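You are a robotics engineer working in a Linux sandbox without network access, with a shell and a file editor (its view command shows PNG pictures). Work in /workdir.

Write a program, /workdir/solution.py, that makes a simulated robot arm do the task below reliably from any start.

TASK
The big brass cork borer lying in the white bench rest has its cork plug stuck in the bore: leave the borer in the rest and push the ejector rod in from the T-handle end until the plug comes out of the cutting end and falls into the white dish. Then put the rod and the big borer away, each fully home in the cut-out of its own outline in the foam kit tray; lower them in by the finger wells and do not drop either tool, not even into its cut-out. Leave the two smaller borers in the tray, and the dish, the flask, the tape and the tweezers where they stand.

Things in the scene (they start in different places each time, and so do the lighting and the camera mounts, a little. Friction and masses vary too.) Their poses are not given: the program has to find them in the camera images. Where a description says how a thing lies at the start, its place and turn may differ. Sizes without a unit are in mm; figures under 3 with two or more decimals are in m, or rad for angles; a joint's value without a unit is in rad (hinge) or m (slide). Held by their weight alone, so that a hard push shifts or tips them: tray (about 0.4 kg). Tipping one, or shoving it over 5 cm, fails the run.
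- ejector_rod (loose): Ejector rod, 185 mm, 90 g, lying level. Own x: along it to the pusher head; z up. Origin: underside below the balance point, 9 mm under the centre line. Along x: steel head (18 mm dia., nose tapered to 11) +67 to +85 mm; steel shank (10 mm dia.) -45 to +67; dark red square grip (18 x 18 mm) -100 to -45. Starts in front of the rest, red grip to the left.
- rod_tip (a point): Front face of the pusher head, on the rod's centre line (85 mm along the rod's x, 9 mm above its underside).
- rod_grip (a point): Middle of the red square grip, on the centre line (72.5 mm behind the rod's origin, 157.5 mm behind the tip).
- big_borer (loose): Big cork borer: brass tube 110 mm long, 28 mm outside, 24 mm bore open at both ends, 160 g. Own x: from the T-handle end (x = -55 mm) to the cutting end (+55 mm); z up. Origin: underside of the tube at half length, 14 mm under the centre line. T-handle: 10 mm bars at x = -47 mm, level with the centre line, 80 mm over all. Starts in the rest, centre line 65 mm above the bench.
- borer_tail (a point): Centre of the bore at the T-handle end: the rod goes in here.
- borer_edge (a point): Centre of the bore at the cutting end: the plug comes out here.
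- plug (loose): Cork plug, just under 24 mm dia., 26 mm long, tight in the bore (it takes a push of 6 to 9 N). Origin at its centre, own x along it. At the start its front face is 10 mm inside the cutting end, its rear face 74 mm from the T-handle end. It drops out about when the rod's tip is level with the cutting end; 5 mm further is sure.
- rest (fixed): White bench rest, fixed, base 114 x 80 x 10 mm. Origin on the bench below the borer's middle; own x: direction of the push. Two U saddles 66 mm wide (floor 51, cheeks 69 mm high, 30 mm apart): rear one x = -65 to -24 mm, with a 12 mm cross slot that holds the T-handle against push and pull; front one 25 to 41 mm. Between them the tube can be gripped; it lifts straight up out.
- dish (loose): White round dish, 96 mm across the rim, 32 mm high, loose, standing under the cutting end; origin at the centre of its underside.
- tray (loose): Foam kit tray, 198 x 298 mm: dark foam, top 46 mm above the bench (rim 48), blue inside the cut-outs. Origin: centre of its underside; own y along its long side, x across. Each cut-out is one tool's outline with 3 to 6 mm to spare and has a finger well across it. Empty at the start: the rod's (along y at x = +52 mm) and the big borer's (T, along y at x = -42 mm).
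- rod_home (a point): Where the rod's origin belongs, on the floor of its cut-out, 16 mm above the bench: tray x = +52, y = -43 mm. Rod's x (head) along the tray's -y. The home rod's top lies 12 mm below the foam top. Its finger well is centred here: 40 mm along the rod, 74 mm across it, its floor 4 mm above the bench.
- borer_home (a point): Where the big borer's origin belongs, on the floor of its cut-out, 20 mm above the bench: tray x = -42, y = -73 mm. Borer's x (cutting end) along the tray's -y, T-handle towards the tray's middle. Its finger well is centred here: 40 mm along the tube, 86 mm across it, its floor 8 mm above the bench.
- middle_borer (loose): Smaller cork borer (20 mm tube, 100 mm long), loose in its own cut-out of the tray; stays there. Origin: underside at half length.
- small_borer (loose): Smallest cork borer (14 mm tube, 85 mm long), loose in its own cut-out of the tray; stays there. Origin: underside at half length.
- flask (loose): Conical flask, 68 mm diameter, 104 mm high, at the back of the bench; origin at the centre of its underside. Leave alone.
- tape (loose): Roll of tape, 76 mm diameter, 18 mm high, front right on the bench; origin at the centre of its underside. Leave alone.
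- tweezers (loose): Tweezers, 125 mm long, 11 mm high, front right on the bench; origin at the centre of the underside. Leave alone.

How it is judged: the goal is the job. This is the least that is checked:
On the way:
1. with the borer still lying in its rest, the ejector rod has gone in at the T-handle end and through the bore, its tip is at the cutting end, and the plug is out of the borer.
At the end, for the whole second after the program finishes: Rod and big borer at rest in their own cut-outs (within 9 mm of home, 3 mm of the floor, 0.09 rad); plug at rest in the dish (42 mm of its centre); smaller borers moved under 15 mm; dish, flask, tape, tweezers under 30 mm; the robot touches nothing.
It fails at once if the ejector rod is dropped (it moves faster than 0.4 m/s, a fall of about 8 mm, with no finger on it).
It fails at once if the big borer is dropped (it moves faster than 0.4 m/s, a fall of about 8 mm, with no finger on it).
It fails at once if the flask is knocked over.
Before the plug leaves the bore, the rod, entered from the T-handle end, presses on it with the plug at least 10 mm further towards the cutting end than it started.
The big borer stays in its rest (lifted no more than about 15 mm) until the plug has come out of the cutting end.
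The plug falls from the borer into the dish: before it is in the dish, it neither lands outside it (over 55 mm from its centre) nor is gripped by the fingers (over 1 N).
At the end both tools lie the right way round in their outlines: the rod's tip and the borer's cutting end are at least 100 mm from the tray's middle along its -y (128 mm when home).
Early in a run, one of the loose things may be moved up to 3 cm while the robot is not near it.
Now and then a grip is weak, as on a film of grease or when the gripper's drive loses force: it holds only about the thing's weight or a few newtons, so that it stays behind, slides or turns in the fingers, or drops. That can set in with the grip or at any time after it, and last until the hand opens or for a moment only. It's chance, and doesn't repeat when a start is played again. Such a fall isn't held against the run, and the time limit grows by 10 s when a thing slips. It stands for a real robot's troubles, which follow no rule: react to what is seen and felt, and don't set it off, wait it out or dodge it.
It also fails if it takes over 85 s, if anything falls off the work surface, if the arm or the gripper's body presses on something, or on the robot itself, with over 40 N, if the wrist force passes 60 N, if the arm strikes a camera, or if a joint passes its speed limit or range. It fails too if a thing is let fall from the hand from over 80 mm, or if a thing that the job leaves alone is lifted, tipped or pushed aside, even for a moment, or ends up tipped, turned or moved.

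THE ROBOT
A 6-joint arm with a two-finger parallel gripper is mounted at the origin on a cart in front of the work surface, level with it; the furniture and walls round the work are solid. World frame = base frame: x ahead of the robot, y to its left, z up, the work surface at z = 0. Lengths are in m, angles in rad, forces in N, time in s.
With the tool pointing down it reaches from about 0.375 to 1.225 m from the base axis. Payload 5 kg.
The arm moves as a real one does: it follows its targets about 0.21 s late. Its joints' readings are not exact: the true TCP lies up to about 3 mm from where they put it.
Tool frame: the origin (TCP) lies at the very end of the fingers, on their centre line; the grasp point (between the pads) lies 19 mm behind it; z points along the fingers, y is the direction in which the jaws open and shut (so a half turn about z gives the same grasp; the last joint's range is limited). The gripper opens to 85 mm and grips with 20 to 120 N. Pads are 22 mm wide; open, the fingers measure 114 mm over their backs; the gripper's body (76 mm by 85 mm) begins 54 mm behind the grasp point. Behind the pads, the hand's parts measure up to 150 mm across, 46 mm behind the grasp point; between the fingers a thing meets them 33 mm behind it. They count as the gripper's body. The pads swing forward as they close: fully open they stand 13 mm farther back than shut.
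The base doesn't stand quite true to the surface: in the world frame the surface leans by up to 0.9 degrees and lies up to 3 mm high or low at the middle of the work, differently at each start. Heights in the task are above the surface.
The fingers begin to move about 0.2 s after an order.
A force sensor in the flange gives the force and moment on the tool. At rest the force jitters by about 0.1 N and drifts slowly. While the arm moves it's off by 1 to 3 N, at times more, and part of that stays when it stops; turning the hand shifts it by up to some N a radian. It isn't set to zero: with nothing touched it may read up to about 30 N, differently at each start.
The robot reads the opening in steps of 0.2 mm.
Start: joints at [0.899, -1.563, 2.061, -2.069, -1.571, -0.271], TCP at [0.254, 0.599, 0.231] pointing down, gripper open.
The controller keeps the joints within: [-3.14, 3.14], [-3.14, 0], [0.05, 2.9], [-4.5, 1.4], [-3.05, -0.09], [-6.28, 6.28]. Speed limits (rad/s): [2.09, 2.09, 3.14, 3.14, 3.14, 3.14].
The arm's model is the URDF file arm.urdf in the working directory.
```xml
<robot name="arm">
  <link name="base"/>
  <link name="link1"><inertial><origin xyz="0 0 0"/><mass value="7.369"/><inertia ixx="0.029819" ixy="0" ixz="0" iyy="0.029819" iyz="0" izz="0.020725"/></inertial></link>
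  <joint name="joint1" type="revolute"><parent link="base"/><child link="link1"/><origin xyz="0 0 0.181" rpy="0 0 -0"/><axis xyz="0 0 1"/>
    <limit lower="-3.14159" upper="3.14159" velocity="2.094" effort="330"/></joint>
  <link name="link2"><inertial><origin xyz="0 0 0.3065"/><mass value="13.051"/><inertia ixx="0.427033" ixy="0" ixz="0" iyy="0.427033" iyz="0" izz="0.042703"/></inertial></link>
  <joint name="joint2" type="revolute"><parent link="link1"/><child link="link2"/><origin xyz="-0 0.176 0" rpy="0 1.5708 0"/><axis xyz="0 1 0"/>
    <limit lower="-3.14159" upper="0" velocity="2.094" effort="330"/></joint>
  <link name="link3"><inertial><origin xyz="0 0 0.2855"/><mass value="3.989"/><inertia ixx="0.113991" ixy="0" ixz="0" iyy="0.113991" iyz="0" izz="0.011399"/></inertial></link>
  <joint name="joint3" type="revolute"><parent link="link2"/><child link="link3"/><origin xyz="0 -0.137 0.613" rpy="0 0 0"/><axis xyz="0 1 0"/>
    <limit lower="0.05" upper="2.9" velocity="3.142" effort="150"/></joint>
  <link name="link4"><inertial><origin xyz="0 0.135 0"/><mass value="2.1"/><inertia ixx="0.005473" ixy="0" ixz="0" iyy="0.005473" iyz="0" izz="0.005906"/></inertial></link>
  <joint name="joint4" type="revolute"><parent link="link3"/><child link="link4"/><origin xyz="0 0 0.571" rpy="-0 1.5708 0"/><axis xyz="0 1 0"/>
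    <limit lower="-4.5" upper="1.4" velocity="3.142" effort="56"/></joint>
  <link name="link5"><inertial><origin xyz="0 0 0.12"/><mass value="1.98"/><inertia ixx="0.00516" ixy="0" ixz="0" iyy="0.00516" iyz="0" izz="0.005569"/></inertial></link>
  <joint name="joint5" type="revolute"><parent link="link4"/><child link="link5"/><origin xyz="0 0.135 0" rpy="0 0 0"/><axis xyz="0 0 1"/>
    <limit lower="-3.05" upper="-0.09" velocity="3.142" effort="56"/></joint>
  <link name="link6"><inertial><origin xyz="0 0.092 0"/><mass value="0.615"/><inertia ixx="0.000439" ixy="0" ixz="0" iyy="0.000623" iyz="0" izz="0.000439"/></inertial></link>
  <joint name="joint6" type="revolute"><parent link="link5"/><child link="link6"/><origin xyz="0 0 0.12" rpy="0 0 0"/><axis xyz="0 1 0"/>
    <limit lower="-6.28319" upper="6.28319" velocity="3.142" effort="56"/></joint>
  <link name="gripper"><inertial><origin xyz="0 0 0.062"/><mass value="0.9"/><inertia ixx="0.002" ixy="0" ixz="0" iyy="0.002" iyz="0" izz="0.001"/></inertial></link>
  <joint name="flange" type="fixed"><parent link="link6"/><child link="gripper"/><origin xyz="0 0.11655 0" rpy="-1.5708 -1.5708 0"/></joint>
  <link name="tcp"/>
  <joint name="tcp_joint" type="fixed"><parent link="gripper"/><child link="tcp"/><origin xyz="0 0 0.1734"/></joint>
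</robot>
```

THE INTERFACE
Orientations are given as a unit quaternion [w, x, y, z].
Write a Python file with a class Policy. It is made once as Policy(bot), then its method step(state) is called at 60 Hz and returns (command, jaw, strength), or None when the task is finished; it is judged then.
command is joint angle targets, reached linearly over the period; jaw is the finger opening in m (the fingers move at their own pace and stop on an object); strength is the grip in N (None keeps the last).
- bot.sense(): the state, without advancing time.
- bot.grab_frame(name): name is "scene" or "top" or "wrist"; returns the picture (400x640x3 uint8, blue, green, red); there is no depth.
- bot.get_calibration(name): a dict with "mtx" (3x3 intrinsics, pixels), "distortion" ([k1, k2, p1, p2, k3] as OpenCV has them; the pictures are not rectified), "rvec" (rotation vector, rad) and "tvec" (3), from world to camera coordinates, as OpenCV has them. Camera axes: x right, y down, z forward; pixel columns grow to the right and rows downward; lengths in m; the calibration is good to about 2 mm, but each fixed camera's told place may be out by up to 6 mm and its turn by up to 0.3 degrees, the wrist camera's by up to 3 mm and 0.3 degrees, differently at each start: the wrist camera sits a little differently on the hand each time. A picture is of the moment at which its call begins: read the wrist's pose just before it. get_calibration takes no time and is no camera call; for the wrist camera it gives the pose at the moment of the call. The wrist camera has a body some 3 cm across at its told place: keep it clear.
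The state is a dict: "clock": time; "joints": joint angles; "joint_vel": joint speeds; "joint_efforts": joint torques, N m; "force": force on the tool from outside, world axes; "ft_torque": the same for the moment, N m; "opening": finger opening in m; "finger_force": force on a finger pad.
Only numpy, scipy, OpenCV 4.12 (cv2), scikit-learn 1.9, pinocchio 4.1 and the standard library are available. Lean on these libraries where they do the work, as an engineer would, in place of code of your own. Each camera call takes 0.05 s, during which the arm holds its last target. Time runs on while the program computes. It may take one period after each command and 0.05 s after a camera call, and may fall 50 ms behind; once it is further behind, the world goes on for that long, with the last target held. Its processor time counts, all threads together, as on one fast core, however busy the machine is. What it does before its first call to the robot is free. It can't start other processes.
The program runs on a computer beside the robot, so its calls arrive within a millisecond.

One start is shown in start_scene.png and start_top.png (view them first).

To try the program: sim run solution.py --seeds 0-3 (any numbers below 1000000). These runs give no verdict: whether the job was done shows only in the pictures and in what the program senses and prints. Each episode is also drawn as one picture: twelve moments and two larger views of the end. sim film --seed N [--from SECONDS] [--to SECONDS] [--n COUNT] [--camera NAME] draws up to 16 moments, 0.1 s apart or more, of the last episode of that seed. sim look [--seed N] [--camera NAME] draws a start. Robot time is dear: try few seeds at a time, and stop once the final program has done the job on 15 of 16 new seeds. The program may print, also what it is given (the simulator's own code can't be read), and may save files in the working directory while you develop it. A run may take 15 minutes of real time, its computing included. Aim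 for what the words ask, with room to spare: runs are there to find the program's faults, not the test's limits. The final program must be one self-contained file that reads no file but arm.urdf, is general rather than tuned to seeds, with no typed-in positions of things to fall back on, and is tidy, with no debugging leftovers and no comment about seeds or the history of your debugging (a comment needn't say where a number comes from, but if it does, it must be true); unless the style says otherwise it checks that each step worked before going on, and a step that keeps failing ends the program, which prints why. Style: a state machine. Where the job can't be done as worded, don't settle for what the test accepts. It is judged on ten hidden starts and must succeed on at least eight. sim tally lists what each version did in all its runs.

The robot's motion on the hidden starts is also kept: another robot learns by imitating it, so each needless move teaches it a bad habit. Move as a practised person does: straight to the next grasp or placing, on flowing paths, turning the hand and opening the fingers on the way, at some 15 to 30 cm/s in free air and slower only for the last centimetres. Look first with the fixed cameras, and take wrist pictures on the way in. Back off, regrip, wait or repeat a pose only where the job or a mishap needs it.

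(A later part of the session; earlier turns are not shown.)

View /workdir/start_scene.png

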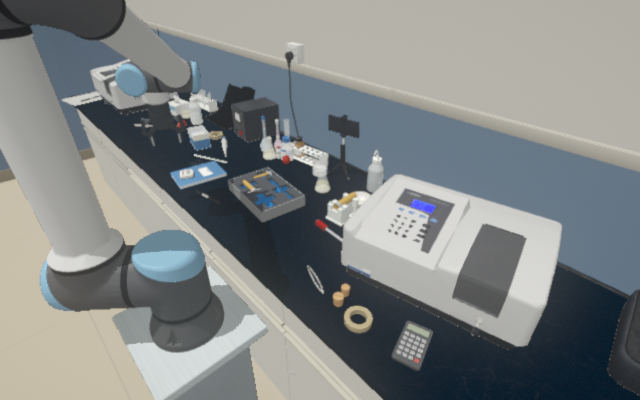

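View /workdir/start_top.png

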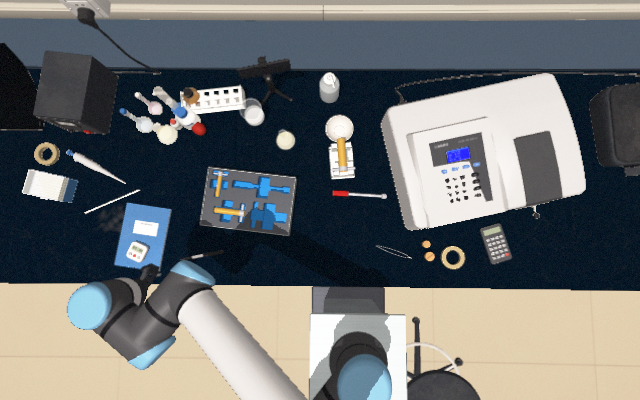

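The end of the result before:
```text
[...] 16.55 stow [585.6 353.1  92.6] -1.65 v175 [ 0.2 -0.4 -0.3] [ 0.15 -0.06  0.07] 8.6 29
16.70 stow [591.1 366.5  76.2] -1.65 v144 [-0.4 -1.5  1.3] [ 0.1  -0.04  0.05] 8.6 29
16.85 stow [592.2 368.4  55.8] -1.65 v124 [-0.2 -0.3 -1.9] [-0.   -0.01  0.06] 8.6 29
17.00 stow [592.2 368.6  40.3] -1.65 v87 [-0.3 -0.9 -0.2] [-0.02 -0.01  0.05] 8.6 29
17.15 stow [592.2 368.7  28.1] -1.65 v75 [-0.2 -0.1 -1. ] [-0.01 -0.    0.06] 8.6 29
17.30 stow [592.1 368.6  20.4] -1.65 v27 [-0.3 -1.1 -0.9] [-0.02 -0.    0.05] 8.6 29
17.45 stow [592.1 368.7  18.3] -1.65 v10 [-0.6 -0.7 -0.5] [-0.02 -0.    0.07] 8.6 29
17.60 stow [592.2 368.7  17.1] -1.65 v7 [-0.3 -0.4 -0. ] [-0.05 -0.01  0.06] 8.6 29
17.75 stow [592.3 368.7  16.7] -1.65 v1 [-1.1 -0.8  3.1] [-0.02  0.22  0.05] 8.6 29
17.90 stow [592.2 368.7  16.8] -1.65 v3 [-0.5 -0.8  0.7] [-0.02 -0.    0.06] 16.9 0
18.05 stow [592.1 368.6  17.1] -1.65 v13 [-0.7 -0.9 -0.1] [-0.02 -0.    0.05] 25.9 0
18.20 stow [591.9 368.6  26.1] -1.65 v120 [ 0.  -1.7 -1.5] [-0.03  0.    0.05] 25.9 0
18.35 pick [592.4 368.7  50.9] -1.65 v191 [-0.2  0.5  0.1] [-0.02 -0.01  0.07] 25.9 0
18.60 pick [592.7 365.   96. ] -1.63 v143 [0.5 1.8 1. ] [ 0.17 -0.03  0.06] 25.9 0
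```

```bash
cd /workdir; python - <<'E'
from dev.ed import Ed
e=Ed()
e.cut("    def flatten(self, part):","\n\n# ------------------------------------------------------------------ motion",'''    def flatten(self, part, heights):
        """Take a part that is measured as nearly flat at one of these heights to be exactly so."""
        slot = self.SLOTS[part]
        *_, height, dip = self.mean[slot]
        nearest = min(heights, key=lambda level: abs(level - height))
        if not self.level[part] and abs(height - nearest) < 3.5 * MM and abs(dip) < 0.05:
            self.put(part, self.pose(part), spread=1 * MM)
            self.mean[slot][3:] = nearest, 0
''')
e.rep('''        self.held = None               # its pose in the hand
        self.held_as_seen = None       # the same, as the camera saw it on closing
''','''        self.held = None               # its pose in the hand
        self.held_on_closing = None
        self.held_as_seen = None       # the same, as the camera saw it then
''')
e.rep('''        self.doubts = 0
        self.plug_out = False
        self.stowed = set()
''','''        self.slipped = False           # whether it has moved in the fingers since
        self.doubts = 0                # pictures in a row that did not show it in place
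        self.plug_out = False
''')
e.rep('''        yield from self.close_on(grasp)

''','''        if not (yield from self.close_on(grasp)):
            print(f"{self.now:.1f} s, PICK: no firm grip on the {grasp.tool.name}")
            return State.PICK

''')
e.cut('''        if np.linalg.norm((self.hand - self.picked_at)''',"            place = self.picked_at",'''        view = yield from self.glance()
        if not self.grip_is_sound(view):
            self.follow_slip(view)
        if np.linalg.norm((self.hand - self.picked_at)[:2, 3]) < 0.006:
''')
e.rep("            place = self.picked_at\n","            place = self.picked_at @ self.held_on_closing @ inverse(self.held)\n")
e.cut('''        if not self.lies_at_home(view):''',"    def find(self)",'''        if not self.lies_at_home(view):
            raise Mishap(f"the {self.tool.name} is not seated in its cut-out")
        return (yield from self.next_tool())

    def next_tool(self):
        if self.tool is ROD:
            self.tool = BORER
            return State.PICK
        yield from self.settle()
        return State.DONE

''')
e.rep('''            if self.discover(view, guess, 0.15):
                return State.PICK
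''','''            if self.discover(view, guess, 0.15):
                if self.plug_out and self.lies_at_home(view):
                    return (yield from self.next_tool())
                return State.PICK
''')
e.rep('''        if isinstance(mishap, Slip):
            self.follow_slide(self.picture("wrist"))
''','''        view = self.picture("wrist")
        if not self.grip_is_sound(view):
            self.follow_slip(view)
''')
e.rep("if isinstance(mishap, Slip) and not self.plug_out and","if self.slipped and not self.plug_out and")
e.rep('''        self.jaw = grasp.opening
        height = 0.065''','''        self.jaw = grasp.opening
        if grasp.tool is BORER and self.scene.level[BORER]:
            self.scene.put(BORER, self.scene.pose(BORER), spread=3 * MM)
        height = 0.065''')
e.rep('''        self.scene.flatten(grasp.tool)
        yield from self.move(self.grasp_pose(grasp), GENTLE, overlap=0, limit=12)
''','''        self.scene.flatten(grasp.tool, (0.0, BORER_IN_REST if grasp.tool is BORER else FOAM_TOP * MM))
        speed = GENTLE if self.scene.level[grasp.tool] else CAREFUL / 2
        yield from self.move(self.grasp_pose(grasp), speed, overlap=0.08, limit=12)
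''')
e.rep("CAREFUL, ramp=0.2, overlap=0, limit=12)","CAREFUL, ramp=0.2, overlap=0.05, limit=12)")
e.cut("    def close_on(self","        # The pads centre",'''    def close_on(self, grasp):
        """Close the fingers; without a firm grip, open them again and return False."""
        self.jaw, self.strength = 0.0, grasp.strength
        deadline = self.now + 0.9
        while self.sensed["finger_force"] < 0.5 * grasp.strength and self.now < deadline:
            yield
        yield from self.wait(0.05)
        if self.now > deadline or abs(self.sensed["opening"] - grasp.width) > 0.005:
            yield from self.open_fingers(grasp.opening)
            self.scene.put(grasp.tool, self.scene.pose(grasp.tool), 3 * MM, self.scene.level[grasp.tool])
            return False

''')
e.rep("self.grasp, self.picked_at, self.doubts = grasp, self.hand, 0","self.grasp, self.picked_at, self.slipped, self.doubts = grasp, self.hand, False, 0")
e.rep('''        self.next_picture = self.now + 0.35
''','''        self.held_on_closing = self.held
        self.next_picture = self.now + 0.3
        return True
''')
e.cut("        if self.doubts:\n            self.strength = 25","        free = np.mean(self.forces, axis=0)[2]",'''        if self.slipped:
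            self.strength = 25
            yield from self.move(raised(pose, 8 * MM), GENTLE, overlap=0.1, limit=16)
        else:
            yield from self.move(raised(pose, 2 * MM), speed, overlap=0.08, limit=16)
        end = self.path.add(self.now, raised(pose, -3.5 * MM), TOUCH, 0.1)
''')
e.cut("        self.jaw, self.grasp = self.grasp.opening, None","        deadline = self.now + 1.0\n        while self.sensed[\"opening\"]",'''        opening, self.grasp = self.grasp.opening, None
        self.scene.put(self.tool, lying, spread=3 * MM)
        yield from self.open_fingers(opening)

    def open_fingers(self, opening):
        self.jaw = opening
''')
e.rep('''        hand = inverse(self.scene.camera(view)) @ view.hand
''','''        hand = inverse(self.scene.camera(view)) @ view.hand
''')
e.rep("grip_edges if self.held_in_bore() else","grip_edges if self.head_in_bore() else")
e.rep('''    # ---- watching the held tool
''','''    def head_in_bore(self):
        return self.held_in_bore() and self.depth() > 0.012

    # ---- watching the held tool
''')
e.cut("    def watch_grip(self","    # ---- looking",'''    def grip_is_sound(self, view):
        """Whether the tool is still held well enough to go on; small shifts are taken up."""
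        guided = self.head_in_bore()
        upright = (0.5 * MM, 0.005) if guided else (2 * MM, 0.04)
        change = self.shift_in_hand(view, (4 * MM, 0.2 * MM, *upright, 0.002))
        if change is None:
            return False
        slide, _, sink, dip, _ = np.abs(change)
        if self.grasp is BY_GRIP:
            sag = abs(change[2] - change[3] * (ROD_TIP - BY_GRIP.along))
            return slide < 2.5 * MM and (guided or sag < 5 * MM)
        if slide > 5 * MM or sink > 6 * MM or dip > 0.12:
            return False
        if slide > 1.5 * MM or sink > 2.5 * MM or dip > 0.05:
            self.take_up(change)
        return True

    def watch_grip(self, view):
        self.doubts = 0 if self.grip_is_sound(view) else self.doubts + 1
        if self.doubts > 1:
            raise Slip(f"the {self.tool.name} has moved in the fingers")
        if self.doubts:
            self.next_picture = self.now

    def follow_slip(self, view):
        """Take up a large slip, as far as the picture shows it."""
        upright = (0.5 * MM, 0.005) if self.head_in_bore() else (2 * MM, 0.15)
        change = self.shift_in_hand(view, (15 * MM, 0.2 * MM, *upright, 0.002), reach=60)
        self.take_up(np.zeros(5) if change is None else change)

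    def take_up(self, change):
        """Follow a shift along the tool and down between the pads; a dip goes on touching down."""
        self.slipped = True
        self.held = self.shifted(self.held_on_closing, change * [1, 0, 1, 0, 0])

''')
e.rep('''        if tool is BORER and np.linalg.norm((pose - self.rest)[:3, 3]) < 0.025:
            self.scene.put(BORER, self.rest)
        else:
            self.scene.put(tool, pose, level=False)
''','''        # The T-handle does not show against the white rest, so there the borer can match end for end.
        if (tool is BORER and np.linalg.norm((pose - self.rest)[:3, 3]) < 0.035
                and pose[:3, 0] @ self.rest[:3, 0] < 0):
            pose = pose @ frame((BRASS_START * MM - BORER_TAIL, 0, 0), (0, 0, np.pi))
        self.scene.put(tool, pose, level=False)
''')
e.rep("def borer_edges(eye):","BRASS_START = -39.5        # the steel collar of the T-handle covers the tube up to here\n\n\ndef borer_edges(eye):")
e.rep("arc(eye, -1, -39.5, 14","arc(eye, -1, BRASS_START, 14")
e.rep("[(-39.5, 55, -14, 14)]","[(BRASS_START, 55, -14, 14)]")
e.rep('''class Slip(Mishap):
    """The tool has moved in the fingers."""


''','')
e.rep("raise Slip(","raise Mishap(")
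e.save()
e=Ed('dev/replay.py');e.rep("S.Slip","S.Mishap");e.rep("o.held=o.held_as_seen=","o.held=o.held_as_seen=o.held_on_closing=");e.save()
e=Ed('dev/dbg.py');e.rep("        yield from super().close_on(g)","        return (yield from super().close_on(g))")
e.rep("s.picture('top');","")
e.rep("        r=super().step(st)\n","""        w=s.grasp is not None and st['finger_force']<.6*s.strength
        if w!=getattr(s,'w',False):print('  %.2f weak'%st['clock'],w,round(st['finger_force'],1))
        s.w=w
        r=super().step(st)
""")
e.save()
E
time sim run dev/dbg.py --seeds 4-7
```

```text
seed 4: ran (25.18 s, 0.15 s of it while the program computed)
  peaks (forces smoothed over 0.04 s; joint_speed as a share of its limit): {'wrist_N': 19.37, 'joint_speed': 0.6}
  printed:
    0.00 survey rod sc 
    /workdir/data/run_1799220140_61322
    0.27 pick rod sc 
      grasp [551.24  66.42   4.78] [-1.51 -0.    0.01] bench 3.2
    4.02 push rod sc [-0.29  1.89 -1.97  1.45 -1.16  3.04  2.53 -3.32 14.57]
      rest [669.52   6.    52.71] -10.534082490428904 top [ 0.86 -1.82 -2.01  2.24 -0.2  -2.41]
    8.98 withdraw rod sc 
      9.97 weak True 33.4
    10.00 set_down rod sc 
      10.07 inhand [-0.02  0.04  0.38 26.18  1.25]
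      10.12 weak False 87.8
      touch dz 1.68
    12.30 pick rod sc 
      grasp [536.5  -11.54   4.45] [-1.25 -0.    0.01] bench 3.5
    13.60 stow rod sc 
      15.52 inhand [ 0.58 -0.12 -1.38 40.06 -1.56]
      touch dz 0.57
    17.30 pick borer sc 
      borer in rest frame [ 1.09 -1.22 -0.69] 1.6840826589379463
      grasp [667.62   4.8   54.06] [-0.01 -0.    0.02] bench 1.0
    19.58 stow borer sc 
      touch dz -1.36
    Done at 23.9 s: plug in the dish, rod and borer home.
seed 5: stopped at 4.94 s: the force at the wrist passed 60 N (4.94 s, 0.15 s of it while the program computed)
  peaks (forces smoothed over 0.04 s; joint_speed as a share of its limit): {'wrist_N': 89.26, 'joint_speed': 0.63}
  printed:
    0.00 survey rod sc 
    /workdir/data/run_1799220140_77675
    0.27 pick rod sc 
      grasp [492.77 123.12   1.64] [ 4.25  0.01 -0.  ] bench 0.1
    4.02 push rod sc [-1.16  2.52 -0.39 -2.21 -0.29  0.03  0.68  7.8  -0.35]
    4.9 s, PUSH: ran into something
seed 6: ran (26.82 s, 0.14 s of it while the program computed)
  peaks (forces smoothed over 0.04 s; joint_speed as a share of its limit): {'wrist_N': 13.4, 'joint_speed': 0.57}
  printed:
    0.00 survey rod sc 
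    /workdir/data/run_1799220140_69579
    0.26 pick rod sc 
      grasp [457.56  64.52   5.73] [-1.74  0.    0.01] bench 4.2
    3.86 push rod sc [-1.48  0.23  1.86  2.02  0.01  0.89  3.43  1.73 14.92]
      5.42 inhand [4.23 0.02 0.29 7.74 0.61]
      rest [610.52 144.63  53.04] 305.87123260656 top [-0.44  0.52 -0.88 -0.82 -1.44  2.43]
    9.19 withdraw rod sc 
    10.22 set_down rod sc 
      10.29 inhand [-0.13 -0.    0.01 20.66  0.78]
      touch dz 0.07
    13.26 pick rod sc 
      grasp [446.23  -7.16   5.5 ] [-1.74  0.    0.02] bench 4.5
    14.56 stow rod sc 
      16.74 inhand [ 0.34 -0.08 -1.03 20.68 -0.91]
      touch dz 1.05
    18.48 pick borer sc 
      borer in rest frame [ 0.36 -0.75 -0.07] 2.7228062661122108
      grasp [608.26 143.11  55.  ] [0.31 0.   0.02] bench 1.9
    21.07 stow borer sc 
      touch dz -0.57
    Done at 25.5 s: plug in the dish, rod and borer home.
seed 7: ran (26.02 s, 0.13 s of it while the program computed)
  peaks (forces smoothed over 0.04 s; joint_speed as a share of its limit): {'wrist_N': 11.97, 'joint_speed': 0.58}
  printed:
    0.00 survey rod sc 
    /workdir/data/run_1799220140_53638
    0.25 pick rod sc 
      grasp [530.32  99.31   3.54] [-1.56  0.01  0.  ] bench 2.1
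    3.87 push rod sc [ 0.28  0.6   0.45  1.1  -0.02  0.04  2.69 10.16  1.96]
      4.83 inhand [-0.56 -0.05 -0.66 20.85  0.08]
      rest [659.24 123.39  53.06] 17.310789762175506 top [ 0.23  1.52  0.24 -1.5  -0.58  0.82]
    8.83 withdraw rod sc 
    9.85 set_down rod sc 
      touch dz 0.03
    12.53 pick rod sc 
      grasp [532.05  26.84   2.12] [-1.55  0.01  0.  ] bench 1.1
    13.82 stow rod sc 
      14.52 inhand [ 0.16 -0.04 -0.57 20.92 -1.06]
      15.73 inhand [ 0.69 -0.11 -1.5  63.65 -1.82]
      touch dz -0.36
    18.40 pick borer sc 
      borer in rest frame [ 0.93 -2.14 -0.16] 3.7409882812182502
      grasp [657.21 121.18  54.88] [0.02 0.01 0.  ] bench 1.9
    20.57 stow borer sc 
      touch dz -1.13
    Done at 24.7 s: plug in the dish, rod and borer home.
seed 4 drawn, picture: /workdir/pics/film_25_4.png
seed 5 drawn, picture: /workdir/pics/film_25_5.png
seed 6 drawn, picture: /workdir/pics/film_25_6.png
seed 7 drawn, picture: /workdir/pics/film_25_7.png
4 run

real	2m3.618s
user	0m0.035s
sys	0m0.012s
```

```bash
cd /workdir; python - <<'E'
from dev.replay import *
ims=[]
for n,t in [('69579',5.37),('53638',15.68),('61322',15.47),('53638',4.78),('69579',16.69),('15799',5.05)]:
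    L,P=load(n);p=min(P,key=lambda p:abs(p[1]['clock']-t));im=cv2.resize(p[3][0:290,290:440],None,fx=2.1,fy=3,interpolation=cv2.INTER_CUBIC);ims.append(im)
cv2.imwrite('pics/w.png',np.hstack(ims))
L,P=load('53638');trace(L,5.4,9,6)
E
```

View /workdir/pics/w.png

View /workdir/pics/film_25_7.png

```text
5.45 push [420.  130.7  60.3] -0.27 v52 [0. 0. 0.] [0. 0. 0.] 15.7 88
5.55 push [419.6 125.9  60.3] -0.14 v46 [-1.3 -0.4  0.1] [-0.04  0.01  0.02] 15.7 88
5.65 push [421.4 122.1  60.3] -0.05 v39 [-0.7 -1.3 -0.4] [-0.05 -0.03  0.03] 15.7 88
5.80 push [426.4 119.8  60.3] 0.01 v38 [-1.3 -0.6 -0.1] [-0.02 -0.04  0.02] 15.7 88
5.90 push [430.2 119.5  60.3] 0.01 v39 [-0.7 -0.7  0.5] [-0.01 -0.05  0.03] 15.7 88
6.05 push [436.3 119.5  60.3] 0.02 v38 [-0.6 -0.5 -0.4] [-0.01 -0.05  0.04] 15.7 88
6.15 push [440.2 119.5  60.3] 0.02 v39 [-0.6 -0.3 -0. ] [-0.01 -0.05  0.04] 15.7 88
6.25 push [444.2 119.6  60.3] 0.02 v41 [-1.  -0.2  0.6] [-0.01 -0.05  0.03] 15.7 88
6.40 push [450.5 119.7  60.2] 0.02 v48 [-0.7 -0.7  0.1] [-0.01  0.01  0.04] 15.7 88
6.50 push [456.8 119.8  60.2] 0.02 v77 [-1.3 -0.4  0.9] [-0.    0.03  0.04] 15.7 88
6.65 push [471.2 120.   60.3] 0.02 v108 [ 0.8 -0.4  1.2] [ 0.01 -0.1   0.03] 15.7 88
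6.75 push [481.8 120.2  60.3] 0.02 v109 [-1.5 -2.   0.1] [-0.03 -0.04  0.04] 15.7 88
6.85 push [492.7 120.4  60.3] 0.02 v109 [-0.2 -1.8  0.3] [ 0.01 -0.04  0.04] 15.7 88
7.00 push [507.7 120.6  60.3] 0.02 v81 [-0.3 -0.8  0.1] [ 0.   -0.11  0.03] 15.7 88
7.15 push [517.1 120.8  60.2] 0.02 v49 [-1.1 -1.   0.7] [-0.   -0.09  0.03] 15.7 88
7.25 push [521.3 120.9  60.1] 0.02 v41 [-1.2 -1.   0.2] [-0.01  0.05  0.03] 15.7 88
7.40 push [527.1 121.1  59.9] 0.02 v39 [-4.5 -0.4  0.3] [0.02 0.94 0.07] 15.7 88
7.55 push [533.1 121.2  59.9] 0.02 v41 [-4.5 -1.2  0.7] [0.02 0.91 0.07] 15.7 88
7.65 push [537.1 121.3  59.8] 0.02 v40 [-3.6 -0.   0.1] [0.02 0.92 0.08] 15.7 88
7.80 push [543.1 121.4  59.8] 0.02 v38 [-3.9 -0.   1.3] [0.06 0.91 0.09] 15.7 88
7.90 push [547.2 121.4  59.9] 0.02 v42 [-3.2 -0.4  0.3] [0.04 0.54 0.08] 15.7 88
8.05 push [553.4 121.5  60. ] 0.02 v42 [-0.8 -0.7  0.4] [-0.01 -0.05  0.02] 15.7 88
8.20 push [559.1 121.6  60.1] 0.02 v30 [-0.6 -1.  -0.1] [-0.07 -0.11  0.  ] 15.5 88
8.30 push [561.2 121.6  60.1] 0.02 v15 [-0.5 -1.6  0.2] [-0.1  -0.13 -0.01] 15.5 89
8.45 push [562.1 121.6  60.1] 0.02 v1 [-0.4 -1.2  0.7] [-0.09 -0.1  -0.03] 15.5 89
8.55 push [562.1 121.6  60.1] 0.02 v3 [-0.2 -1.4  0.9] [-0.09 -0.1  -0.02] 15.5 89
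8.65 push [562.2 121.6  60.1] 0.02 v1 [-0.6 -1.4  0.6] [-0.09 -0.11 -0.02] 15.5 89
8.75 push [562.2 121.6  60.1] 0.02 v1 [-0.6 -1.4  0.7] [-0.1  -0.09 -0.01] 15.5 89
8.90 withdraw [562.1 121.6  60.1] 0.02 v3 [-0.2 -1.4  0.5] [-0.09 -0.18 -0.02] 15.5 89
9.00 withdraw [560.5 121.5  60.1] 0.02 v38 [ 1.  -0.2  0.3] [-0.04 -0.25 -0.01] 15.5 89
```

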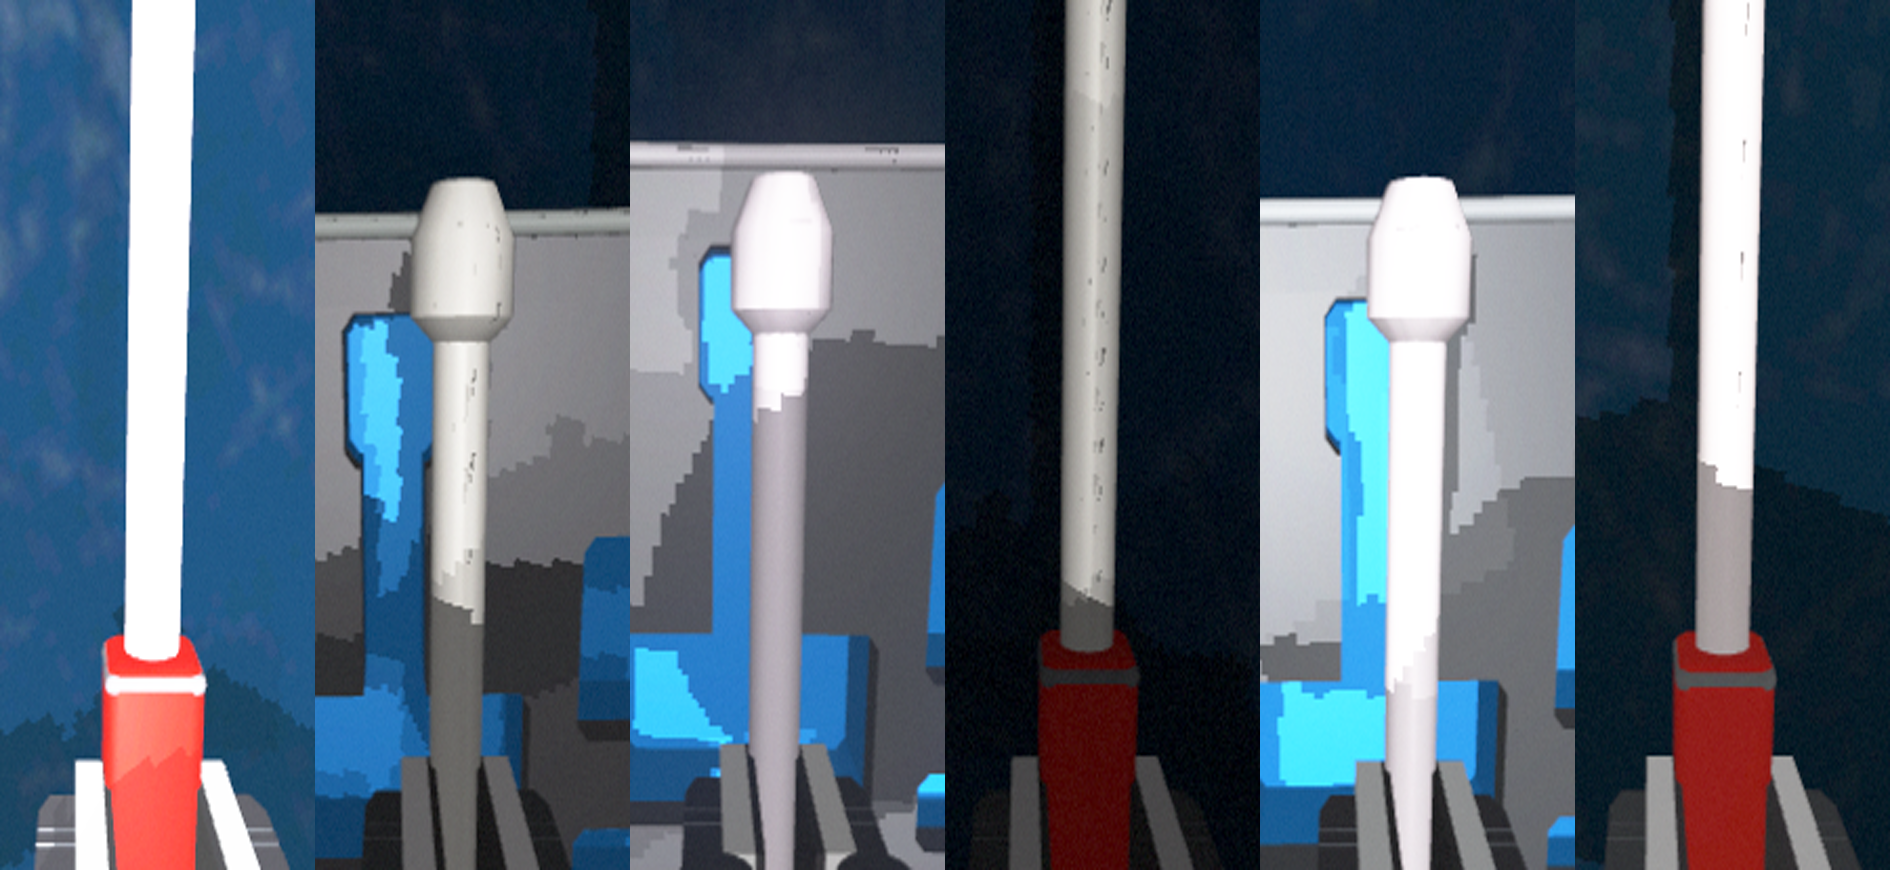

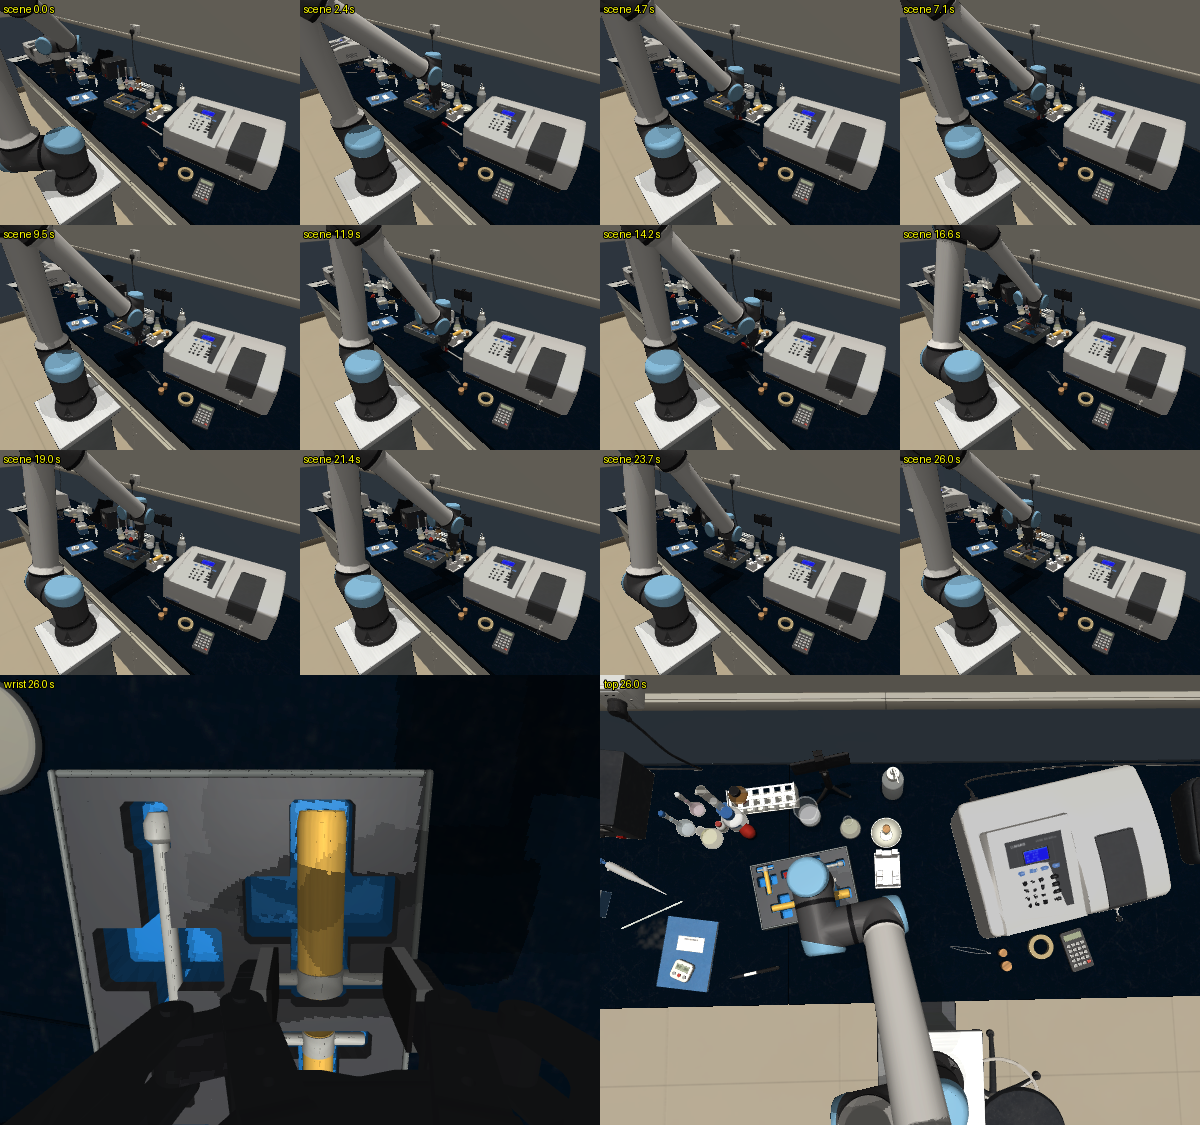

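```bash
cd /workdir; python - <<'E'
from dev.ed import Ed
e=Ed()
e.cut("def to_point(pose, near_heading):","@dataclass\nclass Stroke",'''def to_point(pose):
    """The inverse of `to_pose`. Headings are centred on the job's, so the wrist never winds up."""
    axis = np.cross([0, 0, -1], pose[:3, 2])
    tilt = axis / np.sinc(np.arccos(min(-pose[2, 2], 1.0)) / np.pi)
    turn = wrap(heading(frame(turn=-tilt) @ pose) + np.pi / 4) - np.pi / 4
    return np.array([*pose[:3, 3], turn, *tilt[:2]])


''')
e.rep("to_point(pose, self.goal[3])","to_point(pose)");e.rep("to_point(self.hand, 0.0)","to_point(self.hand)");e.rep("to_point(pose, self.path.goal[3])","to_point(pose)")
e.rep('''    if -60 < eye[0] < 130:''','''    if eye[0] > -15:
        edges.append(line((-45, 5, 16.6), (-45, -5, 16.6), RED, 1.5))
    if -60 < eye[0] < 130:''')
e.save()
E
python - <<'E'
from dev.replay import *
runs=['17632','31650','7341','23703','15799','61322','69579','53638']
for n in runs:
    L,P=load(n);o=None;out=[[],[],[]];res=[]
    for p in P:
        if p[7] is None or p[0]!='wrist' or p[1]['finger_force']<5 or not .0125<p[1]['opening']<.02: continue
        v=view(p)
        if p[4]=='pick':
            o=pol(p);o.grasp=S.BY_GRIP;o.rest=scene(P[-1]).pose(S.BORER) if n=='x' else o.scene.pose(S.BORER);o.held=o.held_as_seen=p[7]
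            c=o.shift_in_hand(v,(2e-3,1.5e-3,.3e-3,.003,.02));o.held_as_seen=o.shifted(o.held,c)
            T=S.inverse(o.scene.camera(v))@v.hand@o.held_as_seen
            e,nn,of=S.find_edges(v,S.grip_edges(S.inverse(T)[:3,3]*1e3),T,3,None);res.append([np.median(of[m]) for m in (e[:,0]==-45,e[:,0]==-48.1,abs(e[:,3])>.9)]);continue
        o.sensed=p[1]
        if o.head_in_bore():
            c=o.shift_in_hand(v,(4e-3,.2e-3,.5e-3,.005,.002));out[2].append(np.nan if c is None else c[0]*1e3);continue
        for k,pr in enumerate([(4e-3,.2e-3,2e-3,.04,.002),(.1e-3,.3e-3,.3e-3,.04,.004)]):
            c=o.shift_in_hand(v,pr);out[k].append(np.nan if c is None else (c[2]-c[3]*.1575)*1e3)
    print(n,np.array(res).ravel())
    for x in out:print('   ',np.round(x,1))
E
```

```text
17632 [2.04 2.04 0.27 2.04 2.07 0.25]
    [-13.7 -13.9 -14.1  -4.3  -4.6  -4.3  -4.4  -4.2  -3.5  -3.1  -3.1  -2.7]
    [-11.  -10.9 -10.8  -1.1  -1.1  -1.3  -0.8  -0.8  -0.6  -0.3  -0.4   0.2]
    [-0.2 -0.2 -0.2 -0.2 -0.2 -0.2 -0.2 -0.2]
31650 [2.04 2.04 0.68]
    [-3.6 -3.6 -3.7 -3.5 -2.9 -2.6 -2.4 -2.8 -2.6]
    [-1.3 -1.2 -1.  -0.5 -0.3 -0.1  0.3 -0.2 -0. ]
    [-0.2 -0.1 -0.1 -0.2 -0.2 -0.2 -0.2  0.1]
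7341 [ 2.17  2.15 -0.15]
    [ -5.8  -7.7  -5.9  -5.7  -4.5  -3.9  -9.6  -9.6 -10.3 -10. ]
    [-2.1 -2.6 -1.9 -1.9 -1.9 -1.7 -1.  -1.1 -1.  -1.1]
    [-0.1 -0.1 -0.1 -0.1 -0.1 -0.1 -0.1  0.1]
23703 [ 1.49  2.47 -0.25  2.04  2.1  -0.5 ]
    [-4.4 -3.8 -5.7 -5.1 -4.5 -4.3 -4.  -4.  -4.5]
    [-2.1 -2.1 -2.7 -2.2 -2.  -1.6 -1.6 -1.7 -1.8]
    [ 0.1  0.1  0.1  0.  -0.  -0.  -0.1 -0.1 -0.1 -0.   0.1  0.3]
15799 [ 2.04  2.09 -0.36]
    [-6.5 -6.8 -6.6 -3.8 -4.  -4.1 -4.7 -4.3 -4.4 -3.3]
    [-2.  -2.1 -2.1 -0.6 -1.  -1.  -1.1 -0.8 -0.8 -0.5]
    [-0.1 -0.1 -0.1 -0.2 -0.2 -0.2 -0.1  0. ]
61322 [ 1.95  2.04 -0.42]
    [-8.2 -8.4 -8.4 -6.4 -6.2 -5.1 -4.9 -5.  -8.9]
    [-2.5 -2.5 -2.4 -2.  -1.7 -1.1 -1.1 -1.1 -4.6]
    [-0.2 -0.2 -0.2 -0.2 -0.2 -0.3 -0.3 -0.1  0. ]
69579 [ 2.1   2.1  -0.04]
    [-4.4 -5.6 -6.8 -5.2 -4.3 -4.4 -4.2 -5.1 -5.  -4.2 -6.9]
    [-1.6 -2.  -2.1 -1.6 -0.8 -0.8 -0.6 -1.5 -1.3 -0.6 -3. ]
    [-0.2 -0.1 -0.1 -0.2 -0.2 -0.2 -0.2 -0.1  0.1]
53638 [ 2.    2.09 -0.42]
    [-7.5 -7.6 -7.9 -7.2 -5.5 -4.9 -4.8 -5.  -5.8]
    [-2.6 -2.5 -2.3 -2.4 -1.7 -1.6 -1.5 -1.6 -2.4]
    [-0.2 -0.2 -0.2 -0.2 -0.2 -0.2 -0.2 -0.2 -0.1]
```

```bash
cd /workdir; sed -i 's/line((-45, 5, 16.6), (-45, -5, 16.6), RED, 1.5)/line((-46.1, 5, 17.6), (-46.1, -5, 17.6), RED, 1.5)/' solution.py; cat > /tmp/d.py <<'E'
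from dev.replay import *
runs=['17632','31650','7341','23703','15799','61322','69579','53638']
for n in runs:
    L,P=load(n);o=None;out=[[],[],[],[]];res=[]
    for p in P:
        if p[7] is None or p[0]!='wrist' or p[1]['finger_force']<5 or not .0125<p[1]['opening']<.02: continue
        v=view(p)
        if p[4]=='pick':
            o=pol(p);o.grasp=S.BY_GRIP;o.rest=o.scene.pose(S.BORER);o.held=o.held_as_seen=p[7]
            c=o.shift_in_hand(v,(2e-3,1.5e-3,.3e-3,.003,.02));o.held_as_seen=o.shifted(o.held,c)
            T=S.inverse(o.scene.camera(v))@v.hand@o.held_as_seen
            e,nn,of=S.find_edges(v,S.grip_edges(S.inverse(T)[:3,3]*1e3),T,3,None);res.append([np.median(of[m]) for m in (e[:,0]==-46.1,e[:,0]==-48.1,abs(e[:,3])>.9)]+[c[0]*1e3]);continue
        o.sensed=p[1]
        if o.head_in_bore():
            c=o.shift_in_hand(v,(4e-3,.2e-3,.5e-3,.005,.002));out[2].append(np.nan if c is None else c[0]*1e3);continue
        for k,pr in enumerate([(4e-3,.2e-3,2e-3,.04,.002),(.1e-3,.3e-3,.3e-3,.04,.004)]):
            c=o.shift_in_hand(v,pr);out[k].append(np.nan if c is None else (c[2]-c[3]*.1575)*1e3)
        out[3].append(c[0]*1e3)
    print(n,np.array(res).ravel())
    for x in out:print('   ',np.round(x,1))
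E
python - < /tmp/d.py
```

```text
17632 [ 0.28  0.25  0.21 -0.26  0.28  0.26  0.25 -0.16]
    [-10.7 -10.8 -10.8  -1.2  -1.3  -1.7  -1.3  -1.   -0.2  -0.5  -0.5  -0.3]
    [-10.1 -10.1 -10.2  -0.2  -0.2  -0.2   0.1   0.1   0.6   0.6   0.6   0.6]
    [-0.1 -0.1 -0.2 -0.2 -0.2 -0.2 -0.2 -0.2]
    [ 0.  0.  0. -0. -0. -0. -0.  0.  0.  0.  0.  0.]
31650 [ 0.31  0.22  0.44 -0.2 ]
    [-0.4 -0.2 -0.2 -0.3  0.1  0.7  0.9  0.9  0.8]
    [-0.6 -0.3 -0.1  0.2  0.3  0.5  0.6  0.5  0.6]
    [-0.1 -0.  -0.1 -0.1 -0.1 -0.1 -0.1  0.2]
    [0. 0. 0. 0. 0. 0. 0. 0. 0.]
7341 [ 0.36  0.4  -0.23 -0.41]
    [-3.1 -4.7 -1.6 -1.3 -1.1  0.1  2.3  2.5  2.8  1.9]
    [-1.1 -1.5 -0.9 -0.9 -0.9 -0.8  0.   0.1  0.1 -0. ]
    [-0.1 -0.1 -0.1 -0.1 -0.1 -0.1 -0.1  0.2]
    [-0. -0. -0.  0.  0.  0.  0.  0.  0.  0.]
23703 [ 0.15  0.34 -0.3  -0.99  0.22  0.35 -1.11 -0.31]
    [-1.7 -1.7 -2.8 -2.4 -2.3 -1.2 -1.2 -1.2 -1.7]
    [-0.6 -0.6 -0.9 -0.5 -0.4 -0.1 -0.  -0.1 -0.1]
    [-0.1 -0.1 -0.1 -0.2 -0.1 -0.1 -0.1 -0.1 -0.1 -0.1  0.   0.2]
    [-0. -0. -0. -0. -0. -0. -0. -0. -0.]
15799 [ 0.25  0.32 -0.19 -0.11]
    [-3.5 -4.  -3.9 -1.2 -1.1 -1.5 -2.1 -1.7 -1.7 -0.6]
    [-1.1 -1.1 -1.1  0.1  0.  -0.  -0.4 -0.2 -0.1  0.2]
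    [-0.1 -0.1 -0.1 -0.2 -0.2 -0.2 -0.1  0.1]
    [-0. -0. -0.  0. -0. -0. -0. -0. -0.  0.]
61322 [ 0.19  0.3  -0.46  0.16]
    [-4.3 -4.4 -4.6 -3.  -2.6 -1.  -0.8 -0.8 -4.8]
    [-1.2 -1.2 -1.3 -0.7 -0.4  0.1  0.2  0.2 -3.3]
    [-0.1 -0.1 -0.2 -0.2 -0.2 -0.2 -0.2 -0.1  0. ]
    [-0. -0. -0. -0. -0. -0. -0. -0. -0.]
69579 [ 0.3   0.31 -0.07  0.01]
    [-1.4 -2.8 -4.7 -2.8 -1.1 -1.1 -0.7 -2.8 -2.5 -1.1 -4.1]
    [-0.5 -1.  -0.9 -0.7 -0.1  0.   0.1 -0.6 -0.5  0.  -2.2]
    [-0.1 -0.1 -0.2 -0.2 -0.2 -0.2 -0.2 -0.2 -0. ]
    [-0. -0. -0. -0. -0. -0. -0. -0. -0. -0. -0.]
53638 [ 0.23  0.33 -0.23  0.38]
    [-3.8 -4.2 -4.8 -3.7 -2.  -1.8 -1.9 -1.8 -2.5]
    [-1.1 -1.1 -1.  -0.9 -0.3 -0.1 -0.1 -0.1 -1.5]
    [-0.1 -0.1 -0.1 -0.2 -0.2 -0.2 -0.2 -0.1 -0.1]
    [-0. -0. -0. -0. -0. -0. -0. -0. -0.]
```

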